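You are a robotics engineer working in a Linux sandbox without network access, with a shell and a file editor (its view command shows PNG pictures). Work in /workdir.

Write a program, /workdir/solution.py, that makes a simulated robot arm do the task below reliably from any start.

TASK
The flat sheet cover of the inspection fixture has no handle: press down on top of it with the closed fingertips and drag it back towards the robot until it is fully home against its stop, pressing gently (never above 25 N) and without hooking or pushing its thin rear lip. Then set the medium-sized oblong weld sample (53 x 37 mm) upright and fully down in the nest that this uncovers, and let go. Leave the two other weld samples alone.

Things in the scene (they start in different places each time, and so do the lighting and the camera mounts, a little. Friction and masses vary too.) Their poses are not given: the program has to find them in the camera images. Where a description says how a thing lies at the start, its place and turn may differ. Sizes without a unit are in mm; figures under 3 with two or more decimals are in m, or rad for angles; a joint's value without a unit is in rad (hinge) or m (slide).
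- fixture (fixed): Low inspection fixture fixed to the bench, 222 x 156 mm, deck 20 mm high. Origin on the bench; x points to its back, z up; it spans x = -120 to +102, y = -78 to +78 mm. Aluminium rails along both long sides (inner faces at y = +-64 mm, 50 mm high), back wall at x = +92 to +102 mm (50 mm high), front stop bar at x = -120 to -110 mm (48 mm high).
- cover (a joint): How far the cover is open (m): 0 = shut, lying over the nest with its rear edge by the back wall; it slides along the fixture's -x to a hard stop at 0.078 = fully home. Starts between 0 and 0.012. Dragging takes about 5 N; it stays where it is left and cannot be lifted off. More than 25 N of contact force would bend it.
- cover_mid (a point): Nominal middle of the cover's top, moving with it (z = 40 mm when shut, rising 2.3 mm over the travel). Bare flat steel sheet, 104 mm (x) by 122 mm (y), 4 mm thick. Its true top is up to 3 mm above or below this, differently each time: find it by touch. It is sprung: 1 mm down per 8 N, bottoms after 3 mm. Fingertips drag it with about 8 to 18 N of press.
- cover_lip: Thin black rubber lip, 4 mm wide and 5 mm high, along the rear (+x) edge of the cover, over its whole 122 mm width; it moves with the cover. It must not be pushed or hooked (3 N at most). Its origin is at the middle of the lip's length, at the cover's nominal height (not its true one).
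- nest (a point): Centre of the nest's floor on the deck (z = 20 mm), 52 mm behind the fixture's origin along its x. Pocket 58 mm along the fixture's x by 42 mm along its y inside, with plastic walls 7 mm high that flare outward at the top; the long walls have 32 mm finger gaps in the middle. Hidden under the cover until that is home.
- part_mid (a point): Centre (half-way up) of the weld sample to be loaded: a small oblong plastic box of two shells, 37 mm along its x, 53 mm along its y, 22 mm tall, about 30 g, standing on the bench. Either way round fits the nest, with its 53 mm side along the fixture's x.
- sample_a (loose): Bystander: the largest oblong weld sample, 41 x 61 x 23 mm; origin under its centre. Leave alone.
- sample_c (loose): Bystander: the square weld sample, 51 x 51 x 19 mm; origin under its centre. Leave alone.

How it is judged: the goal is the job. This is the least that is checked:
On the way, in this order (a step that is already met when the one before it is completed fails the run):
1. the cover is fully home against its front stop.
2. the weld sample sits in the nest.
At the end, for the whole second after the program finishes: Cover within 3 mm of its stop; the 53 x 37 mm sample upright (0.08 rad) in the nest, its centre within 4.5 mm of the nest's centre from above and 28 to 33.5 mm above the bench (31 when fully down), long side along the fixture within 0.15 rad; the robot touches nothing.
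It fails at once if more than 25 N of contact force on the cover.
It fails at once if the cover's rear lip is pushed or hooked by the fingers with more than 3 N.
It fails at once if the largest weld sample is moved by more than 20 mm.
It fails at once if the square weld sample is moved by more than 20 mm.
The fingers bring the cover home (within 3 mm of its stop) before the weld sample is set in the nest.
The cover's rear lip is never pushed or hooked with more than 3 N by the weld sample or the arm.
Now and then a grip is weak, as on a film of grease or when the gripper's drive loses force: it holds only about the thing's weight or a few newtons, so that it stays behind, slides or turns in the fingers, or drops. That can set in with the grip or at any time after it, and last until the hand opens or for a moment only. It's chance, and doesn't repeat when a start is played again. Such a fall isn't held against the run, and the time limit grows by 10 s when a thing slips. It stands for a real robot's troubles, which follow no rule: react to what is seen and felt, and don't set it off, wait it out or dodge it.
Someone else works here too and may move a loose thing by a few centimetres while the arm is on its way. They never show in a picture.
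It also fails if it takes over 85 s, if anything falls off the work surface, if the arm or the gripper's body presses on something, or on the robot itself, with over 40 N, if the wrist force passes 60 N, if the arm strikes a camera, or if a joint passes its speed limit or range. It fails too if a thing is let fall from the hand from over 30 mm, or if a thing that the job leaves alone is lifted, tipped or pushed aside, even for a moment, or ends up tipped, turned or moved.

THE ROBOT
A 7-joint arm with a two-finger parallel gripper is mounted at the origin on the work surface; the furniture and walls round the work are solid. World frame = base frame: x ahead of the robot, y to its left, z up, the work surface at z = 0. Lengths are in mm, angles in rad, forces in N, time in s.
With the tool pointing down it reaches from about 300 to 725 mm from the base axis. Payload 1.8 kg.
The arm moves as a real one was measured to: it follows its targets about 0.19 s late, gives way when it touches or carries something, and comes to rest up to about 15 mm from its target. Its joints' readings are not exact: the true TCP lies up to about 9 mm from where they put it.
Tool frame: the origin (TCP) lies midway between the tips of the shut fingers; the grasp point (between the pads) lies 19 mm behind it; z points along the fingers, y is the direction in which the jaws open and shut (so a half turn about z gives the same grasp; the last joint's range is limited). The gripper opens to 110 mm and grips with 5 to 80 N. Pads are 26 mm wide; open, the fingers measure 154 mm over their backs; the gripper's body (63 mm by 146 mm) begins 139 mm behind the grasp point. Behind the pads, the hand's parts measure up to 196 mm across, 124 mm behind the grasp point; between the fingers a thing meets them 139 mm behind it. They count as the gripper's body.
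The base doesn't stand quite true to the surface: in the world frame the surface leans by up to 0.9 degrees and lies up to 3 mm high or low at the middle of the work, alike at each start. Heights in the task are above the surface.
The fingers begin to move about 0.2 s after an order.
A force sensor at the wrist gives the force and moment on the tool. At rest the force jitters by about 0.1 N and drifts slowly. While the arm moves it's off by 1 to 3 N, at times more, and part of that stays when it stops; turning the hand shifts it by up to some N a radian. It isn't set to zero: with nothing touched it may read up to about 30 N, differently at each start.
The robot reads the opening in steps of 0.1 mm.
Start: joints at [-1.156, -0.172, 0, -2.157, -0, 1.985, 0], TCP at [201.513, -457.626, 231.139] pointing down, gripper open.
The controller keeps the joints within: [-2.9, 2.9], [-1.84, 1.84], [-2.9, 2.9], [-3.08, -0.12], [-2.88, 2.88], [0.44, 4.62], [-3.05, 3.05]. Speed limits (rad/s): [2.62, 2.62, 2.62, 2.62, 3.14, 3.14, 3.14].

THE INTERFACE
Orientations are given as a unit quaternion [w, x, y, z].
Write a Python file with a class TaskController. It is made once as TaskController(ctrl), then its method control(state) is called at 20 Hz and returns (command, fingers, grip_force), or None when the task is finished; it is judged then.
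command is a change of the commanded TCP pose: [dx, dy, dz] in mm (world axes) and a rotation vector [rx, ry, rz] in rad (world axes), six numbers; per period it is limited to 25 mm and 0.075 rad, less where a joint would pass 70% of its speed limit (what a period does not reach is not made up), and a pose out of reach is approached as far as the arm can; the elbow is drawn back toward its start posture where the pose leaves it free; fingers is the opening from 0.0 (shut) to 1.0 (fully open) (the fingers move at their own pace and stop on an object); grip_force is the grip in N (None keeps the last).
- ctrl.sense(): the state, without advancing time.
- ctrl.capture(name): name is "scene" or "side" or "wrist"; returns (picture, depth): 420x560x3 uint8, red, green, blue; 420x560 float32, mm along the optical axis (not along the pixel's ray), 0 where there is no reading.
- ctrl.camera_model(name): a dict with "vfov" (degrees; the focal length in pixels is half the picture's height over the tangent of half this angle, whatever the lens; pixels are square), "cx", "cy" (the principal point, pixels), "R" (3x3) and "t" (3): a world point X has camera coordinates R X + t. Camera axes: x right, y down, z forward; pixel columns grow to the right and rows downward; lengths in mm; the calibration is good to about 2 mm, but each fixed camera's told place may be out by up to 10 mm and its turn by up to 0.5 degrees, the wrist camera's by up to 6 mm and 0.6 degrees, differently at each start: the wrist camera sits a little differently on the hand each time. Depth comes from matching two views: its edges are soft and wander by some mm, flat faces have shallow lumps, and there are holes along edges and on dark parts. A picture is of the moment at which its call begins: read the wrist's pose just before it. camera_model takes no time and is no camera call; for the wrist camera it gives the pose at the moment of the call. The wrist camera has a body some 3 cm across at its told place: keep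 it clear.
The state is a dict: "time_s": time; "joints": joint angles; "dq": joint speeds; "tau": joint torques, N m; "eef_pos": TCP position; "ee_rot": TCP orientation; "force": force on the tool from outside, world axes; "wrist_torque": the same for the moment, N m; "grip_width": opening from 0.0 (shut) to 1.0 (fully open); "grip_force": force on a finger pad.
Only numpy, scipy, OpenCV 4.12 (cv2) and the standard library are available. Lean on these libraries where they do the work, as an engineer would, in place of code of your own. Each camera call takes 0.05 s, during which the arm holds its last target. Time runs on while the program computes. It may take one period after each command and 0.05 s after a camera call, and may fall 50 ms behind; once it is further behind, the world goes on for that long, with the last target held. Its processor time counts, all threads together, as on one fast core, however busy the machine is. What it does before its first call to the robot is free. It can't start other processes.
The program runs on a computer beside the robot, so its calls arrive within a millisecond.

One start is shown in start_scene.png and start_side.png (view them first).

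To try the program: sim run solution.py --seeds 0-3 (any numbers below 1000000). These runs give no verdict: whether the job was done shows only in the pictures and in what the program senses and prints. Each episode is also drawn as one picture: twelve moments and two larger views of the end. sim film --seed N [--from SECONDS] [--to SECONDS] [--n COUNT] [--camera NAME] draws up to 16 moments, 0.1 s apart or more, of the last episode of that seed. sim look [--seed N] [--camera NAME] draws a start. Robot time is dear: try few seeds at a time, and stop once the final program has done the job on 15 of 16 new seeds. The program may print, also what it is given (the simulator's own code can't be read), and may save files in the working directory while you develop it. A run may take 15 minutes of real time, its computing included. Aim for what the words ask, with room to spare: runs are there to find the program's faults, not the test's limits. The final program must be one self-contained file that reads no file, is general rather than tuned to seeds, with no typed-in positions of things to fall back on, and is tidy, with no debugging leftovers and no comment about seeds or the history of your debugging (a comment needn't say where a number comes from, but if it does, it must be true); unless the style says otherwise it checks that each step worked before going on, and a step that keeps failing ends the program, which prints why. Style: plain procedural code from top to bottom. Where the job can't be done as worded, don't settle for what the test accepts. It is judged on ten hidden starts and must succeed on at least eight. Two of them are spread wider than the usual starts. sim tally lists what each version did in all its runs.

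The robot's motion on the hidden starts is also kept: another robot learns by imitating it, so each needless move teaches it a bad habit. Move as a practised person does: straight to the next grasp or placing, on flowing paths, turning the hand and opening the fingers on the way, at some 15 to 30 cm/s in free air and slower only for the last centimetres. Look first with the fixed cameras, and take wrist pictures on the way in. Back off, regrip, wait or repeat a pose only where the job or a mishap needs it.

View /workdir/start_scene.png

View /workdir/start_side.png

```bash
cd /workdir; ls -la; sim --help; sim run --help; nproc; python3 -c "import matplotlib; print('mpl')"
```

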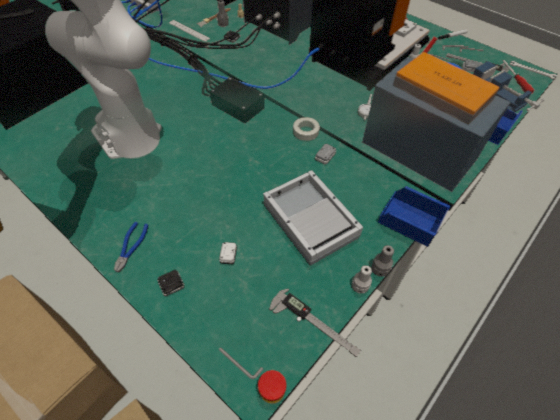

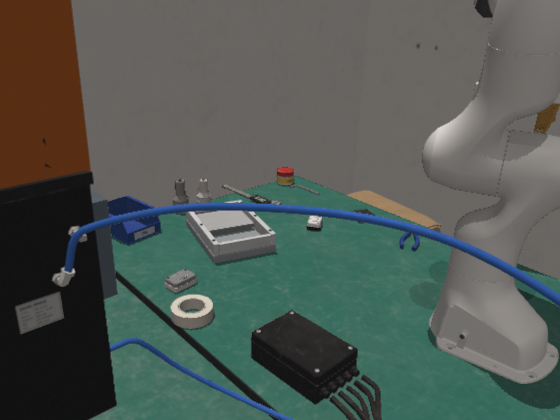

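```text
total 632
drwxr-xr-x  3 agent agent   4096 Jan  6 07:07 .
drwxr-xr-x 23 root  root    4096 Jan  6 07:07 ..
drwxr-xr-x  2 agent agent   4096 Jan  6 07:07 pics
-rw-r--r--  1 agent agent 386035 Jan  1  1970 start_scene.png
-rw-r--r--  1 agent agent 243714 Jan  1  1970 start_side.png
usage: sim [-h] {run,look,film,tally} ...

positional arguments:
  {run,look,film,tally}

options:
  -h, --help            show this help message and exit
usage: sim run [-h] [--seeds SEEDS] [--film] program

positional arguments:
  program

options:
  -h, --help     show this help message and exit
  --seeds SEEDS
  --film
4
Traceback (most recent call last):
  File "<string>", line 1, in <module>
    import matplotlib; print('mpl')
    ^^^^^^^^^^^^^^^^^
ModuleNotFoundError: No module named 'matplotlib'
```

```bash
cd /workdir; mkdir -p data; cat > grab.py <<'E'
import numpy as np, pickle, os, glob
class TaskController:
    def __init__(s, ctrl):
        s.c=ctrl
    def control(s, st):
        d={'state':st}
        for n in ['scene','side','wrist']:
            m=s.c.camera_model(n); im,dp=s.c.capture(n); d[n]=(im,dp,m)
        im,dp=s.c.capture('scene'); d['scene2']=(im,dp,s.c.camera_model('scene'))
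        k=len(glob.glob('/workdir/data/s*.pkl'))
        pickle.dump(d,open('/workdir/data/s%02d_%d.pkl'%(k,os.getpid()),'wb'))
        print(k,st, [d[n][2] for n in ['scene','side','wrist']])
        return None
E
sim look --help; sim film --help; time sim run grab.py --seeds 0-7; ls data pics
```

```text
usage: sim look [-h] [--seed SEED] [--camera CAMERA]

options:
  -h, --help       show this help message and exit
  --seed SEED
  --camera CAMERA
usage: sim film [-h] [--seed SEED] [--from START] [--to STOP] [--n N]
                [--camera CAMERA]

options:
  -h, --help       show this help message and exit
  --seed SEED
  --from START
  --to STOP
  --n N
  --camera CAMERA
seed 0: ran (1.5 s)
  peaks (forces smoothed over 0.04 s; joint_speed as a share of its limit): {'wrist_N': 0.04, 'joint_speed': 0.0}
  printed:
    3 {'time_s': 0.0, 'joints': array([-1.15600432e+00, -1.72450927e-01,  1.65975756e-04, -2.15575459e+00,
           -2.77023503e-07,  1.98526327e+00,  1.94390925e-05]), 'dq': array([-2.46315906e-03, -1.14437755e-03, -2.54009289e-03,  1.31082288e-04,
            1.27050065e-03,  3.91386741e-03,  9.34410030e-05]), 'tau': array([-6.52564477e-02, -2.64960130e+01, -2.14555924e-01,  2.49492117e+01,
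            7.62903425e-01,  2.59544548e+00,  3.74679839e-03]), 'eef_pos': array([ 201.81308908, -458.11578856,  231.97397788]), 'ee_rot': array([ 5.47275474e-04,  8.37594836e-01, -5.46291068e-01,  8.12839132e-04]), 'force': array([  5.76749126,  11.19020026, -18.75028808]), 'wrist_torque': array([ 0.34148618, -0.00800697,  0.09853438]), 'grip_force': 0.0, 'grip_width': 0.9995294117647058} [{'vfov': 54.51220955759106, 'cx': 279.08810313975624, 'cy': 209.70309613206996, 'R': array([[ 0.73719551,  0.67560175, -0.0102496 ],
           [ 0.53390402, -0.59174235, -0.6039764 ],
           [-0.41411263,  0.43977639, -0.79693629]]), 't': array([-409.43998948, -216.19657131, 1275.69980542])}, {'vfov': 43.341301121832345, 'cx': 271.2319607519423, 'cy': 211.2278736203646, 'R': array([[-0.65985112, -0.75111787, -0.02045586],
           [-0.30031164,  0.2885808 , -0.90913918],
           [ 0.68877385, -0.59375337, -0.4159898 ]]), 't': array([ 380.1402533 ,  193.90230037, 1009.5065916 ])}, {'vfov': 64.58688103391621, 'cx': 275.1186486192669, 'cy': 208.68609645910445, 'R': array([[-9.14863793e-01, -4.03762006e-01, -6.95633698e-04],
           [-3.94912048e-01,  8.94449712e-01,  2.09771750e-01],
           [-8.40756531e-02,  1.92187293e-01, -9.77750136e-01]]), 't': array([  1.49326733, 462.79517025, 564.46212953])}]
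seed 1: ran (1.5 s)
  peaks (forces smoothed over 0.04 s; joint_speed as a share of its limit): {'wrist_N': 0.04, 'joint_speed': 0.0}
  printed:
    0 {'time_s': 0.0, 'joints': array([-1.15599192e+00, -1.72439560e-01,  1.48678621e-04, -2.15576694e+00,
            3.22668153e-06,  1.98529608e+00, -5.07641246e-06]), 'dq': array([-0.00209151, -0.00020052,  0.00230882,  0.00232975,  0.00158953,
            0.00198471,  0.00082157]), 'tau': array([-6.43435751e-02, -2.64892203e+01, -2.11290454e-01,  2.49572975e+01,
            7.68954222e-01,  2.59805432e+00,  3.64044393e-03]), 'eef_pos': array([ 201.81416618, -458.12078541,  231.96535093]), 'ee_rot': array([ 5.47184010e-04,  8.37599876e-01, -5.46283331e-01,  8.18327469e-04]), 'force': array([  1.69543765, -10.59302238,  -4.83299388]), 'wrist_torque': array([ 0.02558314, -0.0059442 ,  0.00717967]), 'grip_force': 0.0, 'grip_width': 0.9995294117647058} [{'vfov': 54.51220955759106, 'cx': 279.08810313975624, 'cy': 209.70309613206996, 'R': array([[ 0.74661268,  0.66521262,  0.00785328],
           [ 0.54180515, -0.60116952, -0.58740309],
           [-0.38602679,  0.44281754, -0.80925641]]), 't': array([-464.96191892, -240.70885269, 1258.67869235])}, {'vfov': 43.341301121832345, 'cx': 271.2319607519423, 'cy': 211.2278736203646, 'R': array([[-0.67291905, -0.739637  , -0.01081934],
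           [-0.31550866,  0.30021638, -0.90018021],
           [ 0.66905474, -0.60233481, -0.4353832 ]]), 't': array([ 375.17945903,  198.58604204, 1021.76364657])}, {'vfov': 64.58688103391621, 'cx': 275.1186486192669, 'cy': 208.68609645910445, 'R': array([[-9.14863793e-01, -4.03762006e-01, -6.95633698e-04],
           [-3.94912048e-01,  8.94449712e-01,  2.09771750e-01],
           [-8.40756531e-02,  1.92187293e-01, -9.77750136e-01]]), 't': array([  1.48497975, 462.79398716, 564.46328139])}]
seed 2: ran (1.5 s)
  peaks (forces smoothed over 0.04 s; joint_speed as a share of its limit): {'wrist_N': 0.04, 'joint_speed': 0.0}
  printed:
    1 {'time_s': 0.0, 'joints': array([-1.15597522e+00, -1.72439135e-01,  1.56655752e-04, -2.15575575e+00,
           -1.02675232e-05,  1.98530603e+00,  3.18946830e-06]), 'dq': array([ 1.66268052e-03,  8.13521852e-04,  1.08784360e-03, -1.72176938e-03,
            1.27578569e-03,  6.87902719e-04,  3.59484172e-05]), 'tau': array([-6.53789895e-02, -2.64954552e+01, -2.21442591e-01,  2.49491376e+01,
            7.64764341e-01,  2.59590648e+00, -3.60051493e-03]), 'eef_pos': array([ 201.82509217, -458.12492533,  231.97131962]), 'ee_rot': array([ 5.58576909e-04,  8.37605798e-01, -5.46274233e-01,  8.23263012e-04]), 'force': array([ -0.43028094,  -4.09820009, -16.07105167]), 'wrist_torque': array([ 0.11152191, -0.23517334,  0.05580273]), 'grip_force': 0.0, 'grip_width': 0.9995294117647058} [{'vfov': 54.51220955759106, 'cx': 279.08810313975624, 'cy': 209.70309613206996, 'R': array([[ 0.72617531,  0.68735324,  0.01466077],
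           [ 0.56272562, -0.58198724, -0.58705258],
           [-0.39498011,  0.43455308, -0.80941605]]), 't': array([-413.8803015 , -246.5948904 , 1266.64664349])}, {'vfov': 43.341301121832345, 'cx': 271.2319607519423, 'cy': 211.2278736203646, 'R': array([[-0.6492182 , -0.75990869, -0.0324733 ],
           [-0.30037668,  0.29537901, -0.90693169],
           [ 0.6987772 , -0.57904234, -0.42002428]]), 't': array([416.33162763, 211.18625444, 996.0920035 ])}, {'vfov': 64.58688103391621, 'cx': 275.1186486192669, 'cy': 208.68609645910445, 'R': array([[-9.14863793e-01, -4.03762006e-01, -6.95633698e-04],
           [-3.94912048e-01,  8.94449712e-01,  2.09771750e-01],
           [-8.40756531e-02,  1.92187293e-01, -9.77750136e-01]]), 't': array([  1.48251024, 462.79725245, 564.46225553])}]
seed 3: ran (1.5 s)
  peaks (forces smoothed over 0.04 s; joint_speed as a share of its limit): {'wrist_N': 0.04, 'joint_speed': 0.0}
  printed:
    2 {'time_s': 0.0, 'joints': array([-1.15598725e+00, -1.72441367e-01,  1.44267674e-04, -2.15575716e+00,
            1.99198510e-05,  1.98528954e+00,  7.10049820e-06]), 'dq': array([ 3.36039484e-04,  1.31512207e-03, -9.36799707e-04, -1.13002233e-03,
            4.44669965e-05, -1.49085615e-03, -2.95486003e-04]), 'tau': array([-5.84826901e-02, -2.64925545e+01, -2.17896229e-01,  2.49429342e+01,
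            7.64587745e-01,  2.59984910e+00,  5.05809679e-03]), 'eef_pos': array([ 201.81954941, -458.12068527,  231.97030718]), 'ee_rot': array([ 5.41839997e-04,  8.37594803e-01, -5.46291105e-01,  8.24828540e-04]), 'force': array([ 5.25905817, -0.06024109,  0.41476851]), 'wrist_torque': array([-0.00613894, -0.0715437 ,  0.03671961]), 'grip_force': 0.0, 'grip_width': 0.9995294117647058} [{'vfov': 54.51220955759106, 'cx': 279.08810313975624, 'cy': 209.70309613206996, 'R': array([[ 0.72410776,  0.68945604,  0.01784144],
           [ 0.56106968, -0.57383048, -0.5965898 ],
           [-0.40108448,  0.4420056 , -0.80234799]]), 't': array([-430.49114355, -229.377882  , 1271.71093782])}, {'vfov': 43.341301121832345, 'cx': 271.2319607519423, 'cy': 211.2278736203646, 'R': array([[-0.62822454, -0.77764788,  0.02444784],
           [-0.34334301,  0.24889904, -0.90562953],
           [ 0.69817584, -0.57733269, -0.42336445]]), 't': array([ 387.44363904,  222.91411301, 1012.09539788])}, {'vfov': 64.58688103391621, 'cx': 275.1186486192669, 'cy': 208.68609645910445, 'R': array([[-9.14863793e-01, -4.03762006e-01, -6.95633698e-04],
           [-3.94912048e-01,  8.94449712e-01,  2.09771750e-01],
           [-8.40756531e-02,  1.92187293e-01, -9.77750136e-01]]), 't': array([  1.49067398, 462.79338315, 564.46302645])}]
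seed 4: ran (1.5 s)
  peaks (forces smoothed over 0.04 s; joint_speed as a share of its limit): {'wrist_N': 0.04, 'joint_speed': 0.0}
  printed:
    6 {'time_s': 0.0, 'joints': array([-1.15598899e+00, -1.72439038e-01,  1.53153346e-04, -2.15574721e+00,
            5.81394922e-06,  1.98528870e+00, -1.98147897e-05]), 'dq': array([-0.00065646, -0.00122042, -0.00160204,  0.00073048,  0.00101922,
           -0.00045357, -0.00030208]), 'tau': array([-6.29413330e-02, -2.65009525e+01, -2.20378480e-01,  2.49503833e+01,
            7.61497689e-01,  2.60484885e+00, -5.24603094e-03]), 'eef_pos': array([ 201.82045941, -458.1243405 ,  231.97377564]), 'ee_rot': array([ 5.49745427e-04,  8.37605616e-01, -5.46274520e-01,  8.23713870e-04]), 'force': array([-13.04427463,  -1.05543273,  -3.96613975]), 'wrist_torque': array([-0.04927826,  0.35381661,  0.10257726]), 'grip_force': 0.0, 'grip_width': 0.9995294117647058} [{'vfov': 54.51220955759106, 'cx': 279.08810313975624, 'cy': 209.70309613206996, 'R': array([[ 0.71826755,  0.69575208,  0.00455755],
           [ 0.57246693, -0.58724444, -0.57221114],
           [-0.39544069,  0.41360974, -0.82009368]]), 't': array([-421.63219703, -256.63832155, 1281.66660483])}, {'vfov': 43.341301121832345, 'cx': 271.2319607519423, 'cy': 211.2278736203646, 'R': array([[-0.64536781, -0.76368011,  0.0171196 ],
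           [-0.32992204,  0.25845575, -0.90793836],
           [ 0.68894981, -0.59160233, -0.41875392]]), 't': array([ 380.52617274,  229.92892765, 1017.6336775 ])}, {'vfov': 64.58688103391621, 'cx': 275.1186486192669, 'cy': 208.68609645910445, 'R': array([[-9.14863793e-01, -4.03762006e-01, -6.95633698e-04],
           [-3.94912048e-01,  8.94449712e-01,  2.09771750e-01],
           [-8.40756531e-02,  1.92187293e-01, -9.77750136e-01]]), 't': array([  1.48196628, 462.79364448, 564.46365619])}]
seed 5: ran (1.5 s)
  peaks (forces smoothed over 0.04 s; joint_speed as a share of its limit): {'wrist_N': 0.04, 'joint_speed': 0.0}
  printed:
    5 {'time_s': 0.0, 'joints': array([-1.15598632e+00, -1.72452189e-01,  1.49928289e-04, -2.15577607e+00,
            8.17010316e-06,  1.98527311e+00, -2.35713925e-05]), 'dq': array([-1.16821569e-03, -2.34468722e-03,  3.37611192e-04,  9.14629252e-05,
            1.16473906e-03, -3.14990876e-03, -1.77561848e-03]), 'tau': array([-6.01081402e-02, -2.65026023e+01, -2.14152918e-01,  2.49398076e+01,
            7.60271941e-01,  2.59421954e+00,  6.51877177e-03]), 'eef_pos': array([ 201.81427779, -458.10913702,  231.96531078]), 'ee_rot': array([ 5.40065183e-04,  8.37606259e-01, -5.46273562e-01,  8.11347365e-04]), 'force': array([  2.60439595, -13.1778177 ,  -2.56086111]), 'wrist_torque': array([-0.8890136 , -0.09921417, -0.38018701]), 'grip_force': 0.0, 'grip_width': 0.9995294117647058} [{'vfov': 54.51220955759106, 'cx': 279.08810313975624, 'cy': 209.70309613206996, 'R': array([[ 0.75244871,  0.65860402, -0.00785398],
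           [ 0.52806863, -0.61035432, -0.590433  ],
           [-0.39365526,  0.44012311, -0.80704844]]), 't': array([-459.49859691, -216.60159618, 1255.48966322])}, {'vfov': 43.341301121832345, 'cx': 271.2319607519423, 'cy': 211.2278736203646, 'R': array([[-0.65542949, -0.7547194 , -0.02847469],
           [-0.30955584,  0.30283864, -0.90136782],
           [ 0.68890302, -0.58196854, -0.43211718]]), 't': array([402.74538677, 194.37220733, 992.75683599])}, {'vfov': 64.58688103391621, 'cx': 275.1186486192669, 'cy': 208.68609645910445, 'R': array([[-9.14863793e-01, -4.03762006e-01, -6.95633698e-04],
           [-3.94912048e-01,  8.94449712e-01,  2.09771750e-01],
           [-8.40756531e-02,  1.92187293e-01, -9.77750136e-01]]), 't': array([  1.48817954, 462.79751006, 564.46168764])}]
seed 6: ran (1.5 s)
  peaks (forces smoothed over 0.04 s; joint_speed as a share of its limit): {'wrist_N': 0.04, 'joint_speed': 0.0}
  printed:
    4 {'time_s': 0.0, 'joints': array([-1.15600543e+00, -1.72454226e-01,  1.49480299e-04, -2.15576248e+00,
           -1.43894344e-05,  1.98530389e+00, -2.11158084e-06]), 'dq': array([ 2.45912611e-04, -1.41938078e-03, -1.24627841e-03,  9.18473429e-04,
            5.61750049e-04, -6.08841030e-04, -6.13893956e-05]), 'tau': array([-5.71808452e-02, -2.64895723e+01, -2.14266037e-01,  2.49504302e+01,
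            7.57270447e-01,  2.59938830e+00, -1.10204436e-03]), 'eef_pos': array([ 201.80621442, -458.13095631,  231.97549729]), 'ee_rot': array([ 5.61359424e-04,  8.37597512e-01, -5.46286931e-01,  8.25160668e-04]), 'force': array([-5.8846571 , 14.85801043,  1.66265424]), 'wrist_torque': array([ 0.46285155,  0.23371207, -0.44970323]), 'grip_force': 0.0, 'grip_width': 0.9995294117647058} [{'vfov': 54.51220955759106, 'cx': 279.08810313975624, 'cy': 209.70309613206996, 'R': array([[ 0.73270492,  0.68053028, -0.00469402],
           [ 0.55045217, -0.59668173, -0.5839292 ],
           [-0.40018234,  0.42526397, -0.81179102]]), 't': array([-442.77149195, -228.76085143, 1284.27287568])}, {'vfov': 43.341301121832345, 'cx': 271.2319607519423, 'cy': 211.2278736203646, 'R': array([[-0.63951401, -0.76874847, -0.00690092],
           [-0.32780201,  0.28079273, -0.90205393],
           [ 0.69539031, -0.57461398, -0.43156817]]), 't': array([ 394.22755997,  210.99486095, 1015.61748564])}, {'vfov': 64.58688103391621, 'cx': 275.1186486192669, 'cy': 208.68609645910445, 'R': array([[-9.14863793e-01, -4.03762006e-01, -6.95633698e-04],
           [-3.94912048e-01,  8.94449712e-01,  2.09771750e-01],
           [-8.40756531e-02,  1.92187293e-01, -9.77750136e-01]]), 't': array([  1.48660198, 462.79303123, 564.46350453])}]
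seed 7: ran (1.5 s)
  peaks (forces smoothed over 0.04 s; joint_speed as a share of its limit): {'wrist_N': 0.04, 'joint_speed': 0.0}
  printed:
    7 {'time_s': 0.0, 'joints': array([-1.15600089e+00, -1.72438615e-01,  1.46837588e-04, -2.15578083e+00,
            5.91393421e-06,  1.98527713e+00, -2.76353243e-06]), 'dq': array([ 0.00019342,  0.00013129,  0.00165042, -0.00132548,  0.00098102,
            0.00104984, -0.00125382]), 'tau': array([-5.13186258e-02, -2.65001652e+01, -2.25563244e-01,  2.49567161e+01,
            7.60998256e-01,  2.58814270e+00,  4.24604300e-03]), 'eef_pos': array([ 201.80486334, -458.11109366,  231.95661623]), 'ee_rot': array([ 5.36794502e-04,  8.37596017e-01, -5.46289279e-01,  8.04931712e-04]), 'force': array([  3.11605044, -10.44125267,   1.16867384]), 'wrist_torque': array([-0.24953325, -0.08275276, -0.10449989]), 'grip_force': 0.0, 'grip_width': 0.9995294117647058} [{'vfov': 54.51220955759106, 'cx': 279.08810313975624, 'cy': 209.70309613206996, 'R': array([[ 0.75928426,  0.65074601, -0.00412698],
           [ 0.52283254, -0.6137875 , -0.59153279],
           [-0.38747069,  0.44698382, -0.80627038]]), 't': array([-441.11786565, -214.99788593, 1247.03907365])}, {'vfov': 43.341301121832345, 'cx': 271.2319607519423, 'cy': 211.2278736203646, 'R': array([[-0.63136321, -0.77535498,  0.01432332],
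           [-0.32507901,  0.24784909, -0.91263052],
           [ 0.70406259, -0.58085755, -0.40853442]]), 't': array([377.7993163 , 221.46488736, 988.49971747])}, {'vfov': 64.58688103391621, 'cx': 275.1186486192669, 'cy': 208.68609645910445, 'R': array([[-9.14863793e-01, -4.03762006e-01, -6.95633698e-04],
           [-3.94912048e-01,  8.94449712e-01,  2.09771750e-01],
           [-8.40756531e-02,  1.92187293e-01, -9.77750136e-01]]), 't': array([  1.47596973, 462.78867778, 564.46598057])}]
8 run
data:
s00_868.pkl
s01_870.pkl
s02_872.pkl
s03_869.pkl
s04_915.pkl
s05_912.pkl
s06_909.pkl
s07_918.pkl

pics:

real	0m21.419s
user	0m0.045s
sys	0m0.010s
```

```bash
cd /workdir; cat > viz.py <<'E'
import numpy as np, pickle, glob, cv2
def cloud(dp,m):
    f=210/np.tan(np.radians(m['vfov'])/2)
    v,u=np.mgrid[:420,:560]
    P=np.stack([(u-m['cx'])/f*dp,(v-m['cy'])/f*dp,dp],-1)
    return (P-m['t'])@m['R']
def ortho(im,m,z,x0=150,x1=850,y0=-500,y1=450,s=1):
    f=210/np.tan(np.radians(m['vfov'])/2)
    X,Y=np.meshgrid(np.arange(x0,x1,s),np.arange(y1,y0,-s))
    P=np.stack([X,Y,np.full(X.shape,z)],-1)@m['R'].T+m['t']
    u=(P[...,0]/P[...,2]*f+m['cx']).astype('f4');v=(P[...,1]/P[...,2]*f+m['cy']).astype('f4')
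    return cv2.remap(im,u,v,cv2.INTER_LINEAR)
if __name__=='__main__':
    ims=[];hs=[]
    for fn in sorted(glob.glob('data/s*.pkl')):
        d=pickle.load(open(fn,'rb'));im,dp,m=d['scene']
        ims.append(ortho(im,m,10,s=1.5)[...,::-1])
        P=cloud(dp,m);h=cv2.applyColorMap(np.clip((P[...,2]+10)*3.5,0,255).astype('u1'),cv2.COLORMAP_TURBO);h[dp==0]=0
        hs.append(np.hstack([im[...,::-1],h]))
    cv2.imwrite('o.png',np.vstack([np.hstack(ims[:4]),np.hstack(ims[4:8])]))
    cv2.imwrite('h.png',cv2.resize(np.vstack(hs[:2]),None,fx=1.7,fy=1.7,interpolation=cv2.INTER_NEAREST))
    print(-m['R'].T@m['t'])
    im,dp,m=d['wrist'];print(-m['R'].T@m['t']);cv2.imwrite('w.png',np.hstack([im[...,::-1],cv2.applyColorMap(np.clip(dp/3,0,255).astype('u1'),cv2.COLORMAP_TURBO)]))
E
python3 viz.py
```

View /workdir/o.png

View /workdir/h.png

View /workdir/w.png

```text
[ 930.53283792 -402.31361099  876.4518866 ]
[ 231.56898173 -521.82844784  454.82772532]
```

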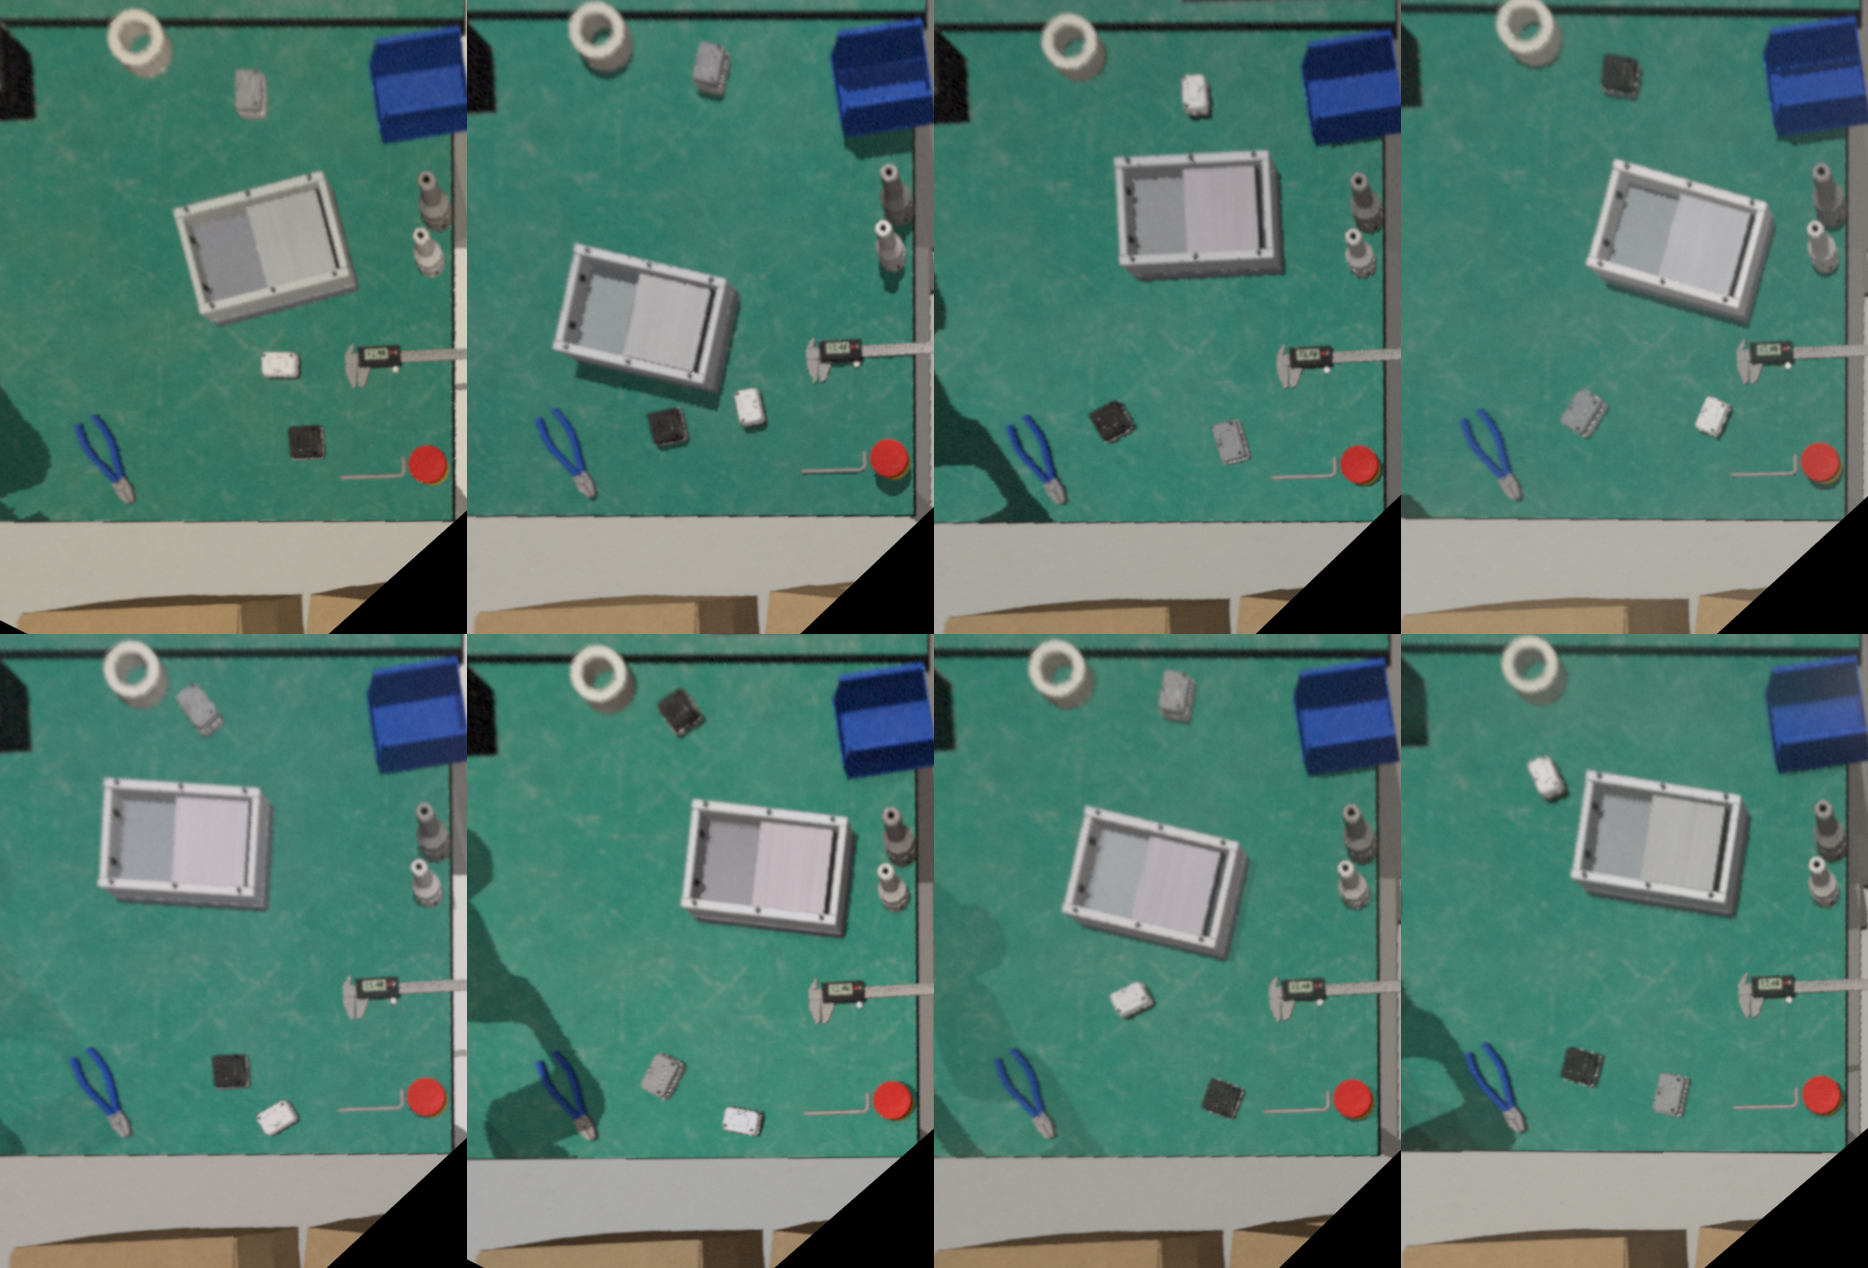

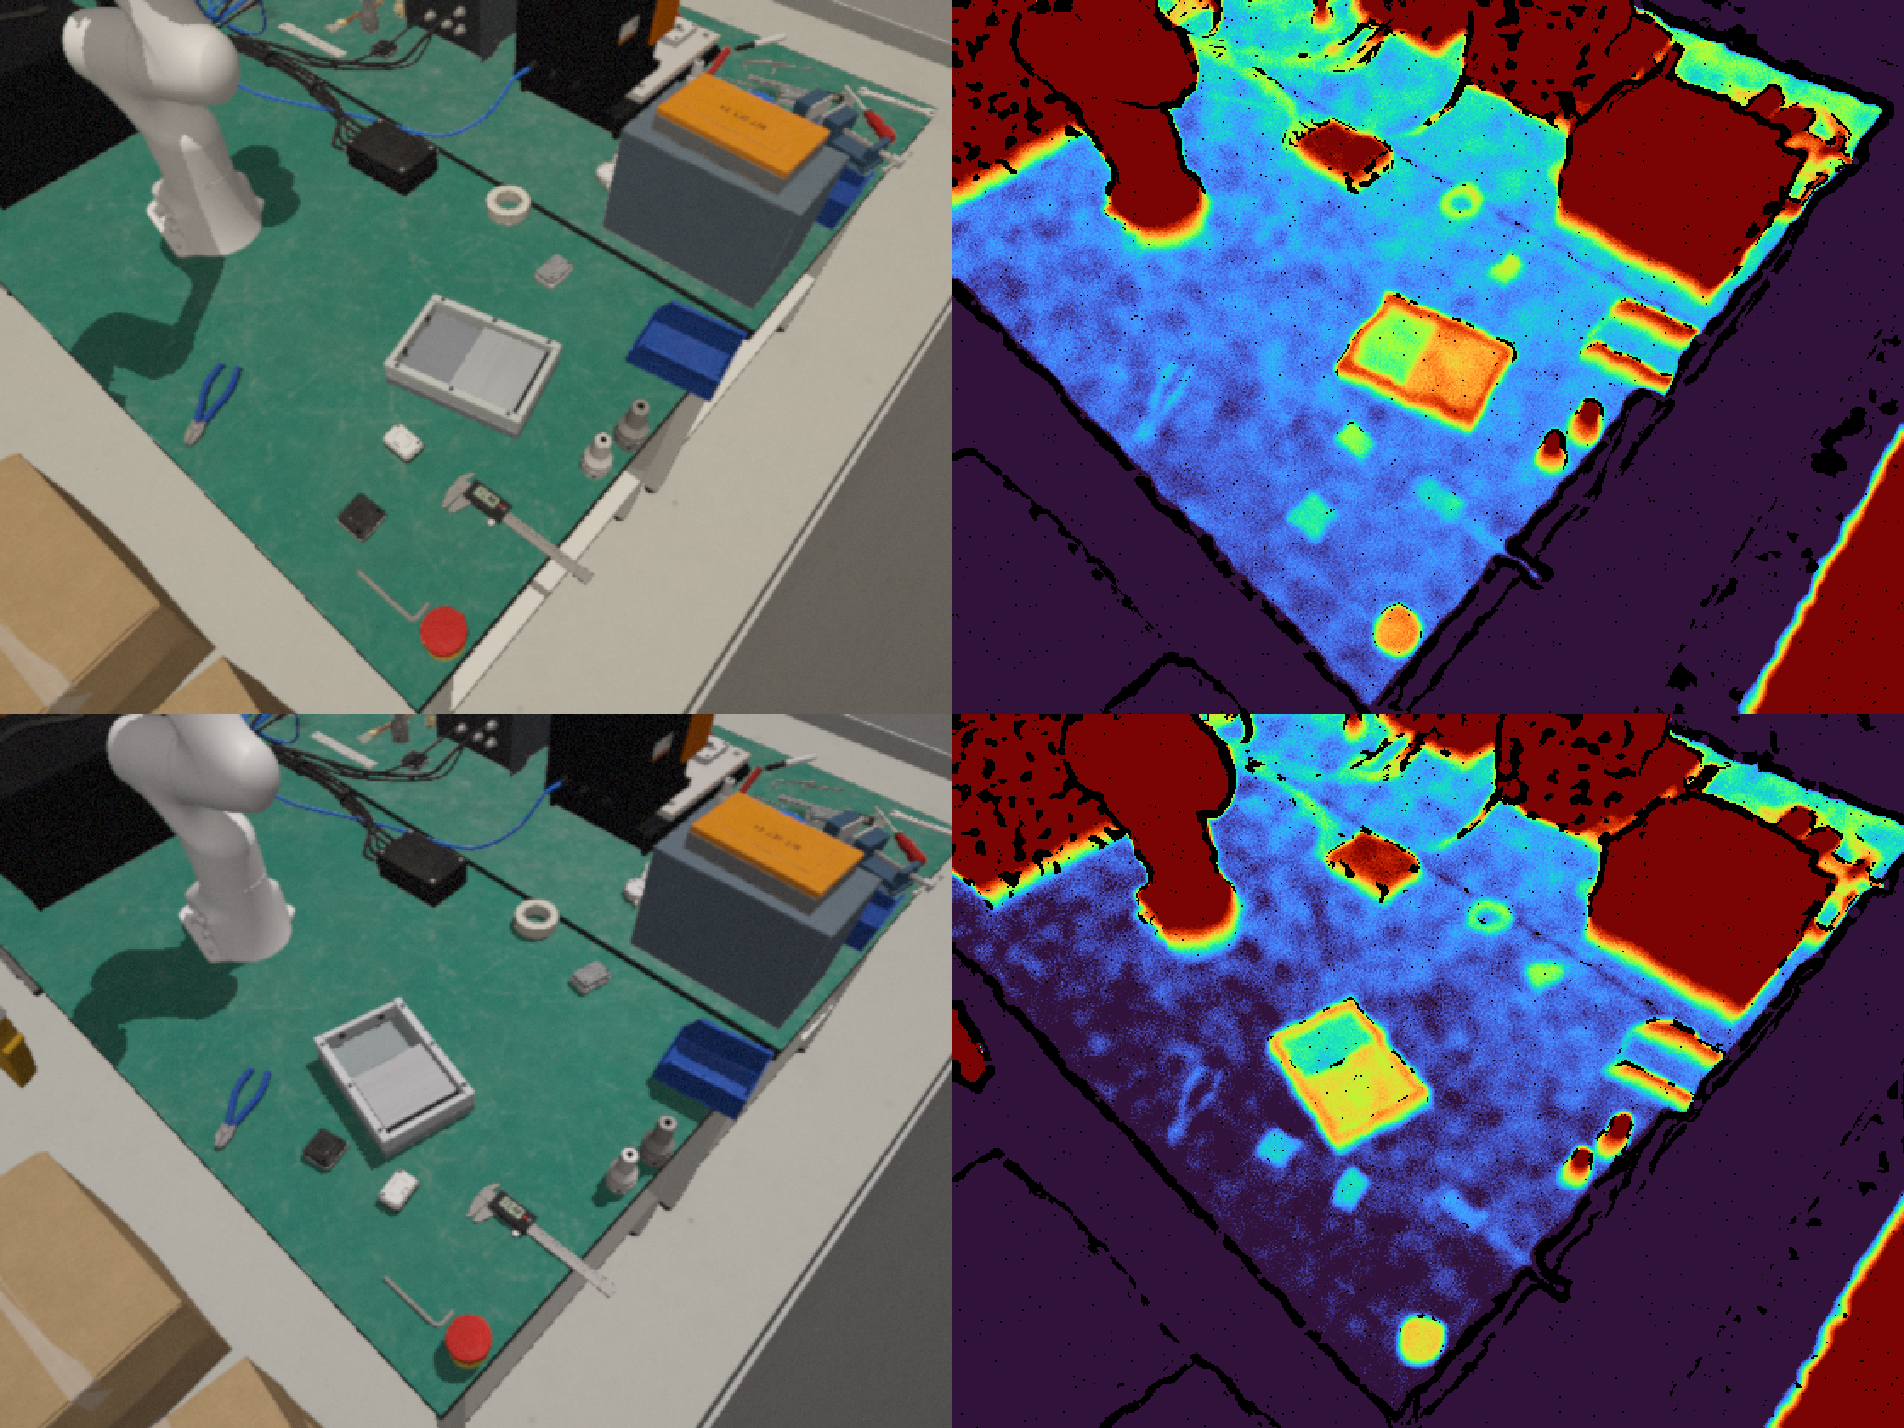

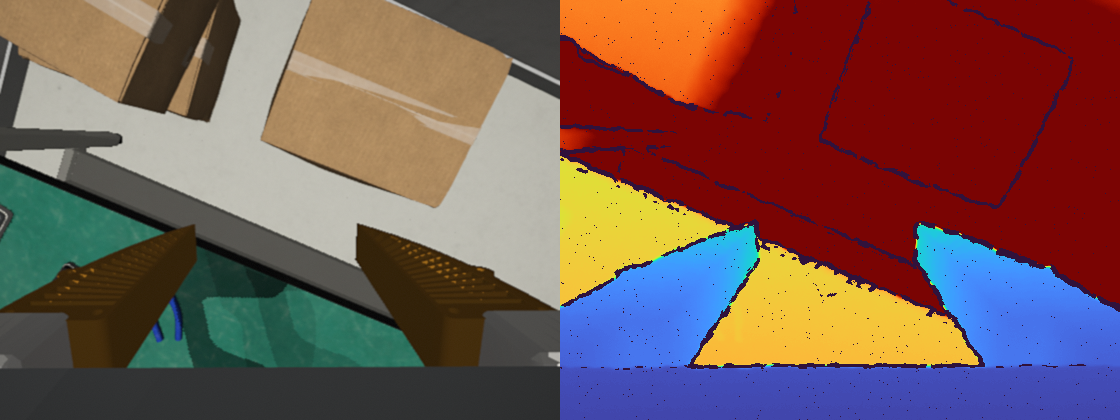

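```bash
cd /workdir; cat > per.py <<'E'
import numpy as np, cv2, pickle, glob
from viz import cloud
def green(im):
    a=im.astype('f4')+4
    return (a[...,1]-a[...,0])/(a[...,1]+a[...,0])
def scene(im,dp,m):
    P=cloud(dp,m);g=green(im)
    area=(dp>0)&(P[...,0]>200)&(P[...,0]<800)&(abs(P[...,1])<480)
    Q=P[area&(g>.25)&(abs(P[...,2])<30)][::5]
    for k in range(3):
        A=np.c_[Q[:,:2],np.ones(len(Q))];c=np.linalg.lstsq(A,Q[:,2],rcond=None)[0]
        r=Q[:,2]-A@c;Q=Q[abs(r)<2.5*r.std()]
    H=P[...,2]-P[...,:2]@c[:2]-c[2]
    mask=(area&(H>9)&(g<.15)).astype('u1')
    mask=cv2.morphologyEx(mask,cv2.MORPH_CLOSE,np.ones((3,3)))
    n,L=cv2.connectedComponents(mask);out=[]
    for i in range(1,n):
        s=(L==i)&(dp>0)
        if s.sum()<60: continue
        h=np.percentile(H[s],85)
        r=cv2.minAreaRect(P[s&(H>.6*h)][:,:2].astype('f4'))
        out.append((r,h,s.sum(),im[s].mean()))
    return c,out
if __name__=='__main__':
  for fn in sorted(glob.glob('data/s*.pkl')):
    d=pickle.load(open(fn,'rb'));c,o=scene(*d['scene']);print(fn,c.round(4))
    for r,h,n,b in o:
        if h<70: print('  ',np.round(r[0]),np.round(r[1]),round(r[2]),round(h,1),n,round(b))
E
python3 per.py
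cat > ex1.py <<'E'
import numpy as np, pickle, cv2
from scipy.spatial.transform import Rotation as Ro
E
sed -n '/^def cloud/,/^def ortho/p' viz.py | head -n -1 >> ex1.py; sed -n '/^def green/,/^if __name/p' per.py | head -n -1 >> ex1.py
cat >> ex1.py <<'E'
def down(y): return Ro.from_euler('z',y)*Ro.from_euler('x',np.pi)
def rot(st): return Ro.from_quat(np.roll(st['ee_rot'],-1))
class TaskController:
    def __init__(s,c): s.c=c;s.g=s.run();s.log=[];s.shots=[]
    def control(s,st):
        s.st=st
        try: return next(s.g)
        except StopIteration:
            pickle.dump((s.log,s.shots),open('/workdir/data/e%d.pkl'%abs(s.id),'wb'));print(s.id);return None
    def step(s,p,R):
        d=np.r_[p-s.p,(R*s.R.inv()).as_rotvec()];s.p=p.copy();s.R=R
        s.log.append((s.st,p.copy(),R.as_quat(),s.f))
        yield d,s.f,20
    def move(s,p,R,T,hold=0):
        p0,R0=s.p,s.R;w=(R*R0.inv()).as_rotvec();n=int(T*20)
        for i in range(1,n+1+int(hold*20)):
            u=min(i/n,1);u=u*u*(3-2*u)
            yield from s.step(p0+(np.array(p)-p0)*u,Ro.from_rotvec(w*u)*R0)
    def shot(s,n='wrist'):
        st=s.c.sense();m=s.c.camera_model(n);im,dp=s.c.capture(n);s.shots.append((n,im,dp,m,st))
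    def run(s):
        s.p=s.st['eef_pos'].copy();s.R=rot(s.st);s.f=1.;s.id=int(s.st['force'][0]*1000)
        s.shot('scene');s.shot()
        c,o=scene(*s.shots[0][1:4])
        r=[q for q in o if 200<max(q[0][1])<250 and 130<min(q[0][1])<180 and q[1]<65][0][0]
        yaw=np.radians(r[2]+(90 if r[1][0]<r[1][1] else 0));yaw=(yaw+np.pi/2)%np.pi-np.pi/2
        ex=np.array([np.cos(yaw),np.sin(yaw),0]);O=np.r_[r[0],0]+9*ex;Z=np.array([0,0,1.])
        w=max([q for q in o if q[1]<30 and max(q[0][1])<70],key=lambda q:q[3])[0]
        print(O,yaw,w)
        R=down(yaw);s.f=0.
        yield from s.move(O+20*ex+170*Z,R,2.5,1.);s.shot()
        yield from s.move(O+20*ex+110*Z,R,.6,1.);s.shot()
        yield from s.move(O+20*ex+70*Z,R,.6,1.);s.shot()
        f0=s.st['force'].copy()
        while s.st['force'][2]-f0[2]<12 and s.p[2]>0: yield from s.step(s.p-.5*Z,R)
        yield from s.move(s.p,R,.5,.5);s.shot()
        for i in range(110):
            fz=s.st['force'][2]-f0[2]
            if (s.st['force']-f0)@ex>12: break
            yield from s.step(s.p-1*ex+Z*np.clip(.04*(fz-13),-.5,.5),R)
        yield from s.move(s.p,R,.5,0);s.shot()
        yield from s.move(s.p+8*ex+50*Z,R,.8,.5);s.shot()
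        s.f=.55
        yield from s.move(O+52*ex+130*Z,R,1,1);s.shot()
        yield from s.move(O+52*ex+70*Z,R,1,1);s.shot()
        yield from s.move(O+52*ex+130*Z,R,1,0)
        y2=np.radians(w[2]+(90 if w[1][0]<w[1][1] else 0));y2=(y2+np.pi/2)%np.pi-np.pi/2
        yield from s.move(np.r_[w[0],130],down(y2),2,1);s.shot()
        yield from s.move(np.r_[w[0],60],down(y2),1,1);s.shot()
E
sim run ex1.py --seeds 0-1
```

```text
data/s00_868.pkl [-6.0000e-04  1.4200e-02  2.7076e+00]
   [204. 317.] [91. 10.] 89 48.6 132 21
   [365. 381.] [73. 90.] 13 20.8 357 160
   [530. 306.] [60. 39.] 88 23.0 226 130
   [557.  69.] [232. 173.] 14 44.1 5106 145
   [793. 129.] [11. 33.] 10 62.8 108 89
   [571. -95.] [52. 37.] 2 24.0 305 181
   [718. -84.] [65. 29.] 0 14.2 298 78
   [ 609. -213.] [50. 48.] 4 17.9 422 52
   [ 785. -248.] [30. 54.] 0 45.2 384 90
data/s01_870.pkl [-1.1000e-03  1.6900e-02 -5.3273e+00]
   [353. 398.] [82. 89.] 19 21.1 418 146
   [518. 348.] [60. 44.] 76 25.0 256 124
   [423. -30.] [165. 246.] 77 44.3 4961 146
   [ 446. -188.] [48. 48.] 13 20.2 356 53
   [ 570. -159.] [38. 56.] 12 21.9 340 175
   [703. -74.] [67. 29.] 4 13.2 263 83
   [ 778. -239.] [57. 43.] 89 46.6 542 90
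data/s02_872.pkl [-1.0000e-04  5.7000e-03 -5.1925e+00]
   [198. 297.] [ 9. 44.] 3 49.2 88 19
   [359. 382.] [79. 95.] 42 21.3 418 141
   [541. 306.] [34. 54.] 8 24.3 195 165
   [551. 124.] [233. 170.] 2 44.6 4746 137
   [ 415. -179.] [50. 48.] 31 19.2 327 51
   [710. -85.] [72. 32.] 1 14.2 313 79
   [ 595. -211.] [44. 58.] 16 24.6 474 126
   [ 779. -249.] [42. 53.] 0 46.0 464 93
data/s03_869.pkl [-8.10000e-03  1.71000e-02  1.72945e+01]
   [357. 386.] [80. 86.] 83 21.0 398 152
   [488. 317.] [46. 44.] 84 22.4 221 62
   [582.  74.] [172. 241.] 73 43.3 5385 157
   [789. 255.] [ 5. 21.] 84 40.4 87 56
   [ 431. -171.] [60. 43.] 61 23.2 372 130
   [710. -85.] [33. 66.] 89 15.2 313 89
   [ 623. -178.] [49. 37.] 71 24.1 393 176
   [ 778. -249.] [54. 45.] 89 47.1 560 101
data/s04_915.pkl [ 1.3000e-03  1.0600e-02 -1.7402e+00]
   [356. 386.] [79. 81.] 43 22.0 361 158
   [451. 336.] [39. 66.] 40 22.9 215 138
   [436. 128.] [174. 241.] 86 45.5 4276 160
   [785. 257.] [29.  4.] 15 39.8 68 52
   [791.  65.] [18. 33.] 7 69.3 179 132
   [ 495. -206.] [46. 46.] 0 18.4 321 56
   [721. -82.] [95. 32.] 4 14.3 338 95
   [ 567. -275.] [49. 32.] 34 23.4 327 190
   [ 782. -244.] [51. 37.] 88 44.9 408 103
data/s05_912.pkl [-4.4000e-03  7.0000e-03  6.0429e+00]
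   [359. 377.] [68. 92.] 41 22.3 371 154
   [475. 331.] [44. 49.] 39 17.4 169 58
   [609.  90.] [169. 238.] 83 44.8 5374 156
   [ 327. -286.] [23. 30.] 28 12.9 94 90
   [ 447. -214.] [54. 44.] 66 21.9 412 137
   [716. -87.] [69. 34.] 14 14.1 314 86
   [ 565. -280.] [35. 52.] 78 23.5 395 184
   [ 782. -250.] [36. 54.] 0 45.7 441 102
data/s06_909.pkl [-6.4000e-03  7.5000e-03  8.0842e+00]
   [348. 383.] [77. 92.] 30 23.4 419 150
   [519. 350.] [59. 42.] 80 26.3 260 127
   [492.  70.] [168. 243.] 76 42.4 4683 154
   [ 449. -101.] [54. 37.] 29 22.4 274 173
   [698. -85.] [74. 32.] 6 14.2 313 94
   [ 585. -247.] [47. 50.] 61 19.9 427 61
   [ 778. -249.] [43. 54.] 1 45.8 560 97
data/s07_918.pkl [-6.90000e-03  1.20000e-02  1.00235e+01]
   [357. 383.] [71. 86.] 38 21.5 353 153
   [376. 226.] [38. 58.] 22 21.8 195 172
   [549. 123.] [172. 236.] 81 45.4 4946 149
   [777. 355.] [45. 22.] 4 48.2 223 63
   [776. 253.] [48.  7.] 16 44.4 122 46
   [ 424. -201.] [51. 46.] 80 18.5 363 63
   [717. -78.] [75. 31.] 8 13.4 299 91
   [ 557. -240.] [57. 41.] 72 21.9 459 135
   [ 778. -245.] [43. 53.] 0 44.7 578 100
seed 0: ran (32.15 s)
  peaks (forces smoothed over 0.04 s; joint_speed as a share of its limit): {'wrist_N': 16.07, 'joint_speed': 0.45}
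  printed:
    [590.9624576   71.86059262   0.        ] -0.29444694644437597 ((623.2857055664062, -177.96542358398438), (49.221214294433594, 36.877681732177734), 71.34658813476562)
    5767
seed 1: ran (32.1 s)
  peaks (forces smoothed over 0.04 s; joint_speed as a share of its limit): {'wrist_N': 15.95, 'joint_speed': 0.3}
  printed:
    [565.97852973  70.88200091   0.        ] 0.24952586037562607 ((571.3642578125, -95.12112426757812), (52.32188415527344, 37.16028594970703), 2.068704128265381)
    1695
seed 0 drawn, picture: /workdir/pics/film_10_0.png
seed 1 drawn, picture: /workdir/pics/film_10_1.png
2 run
```

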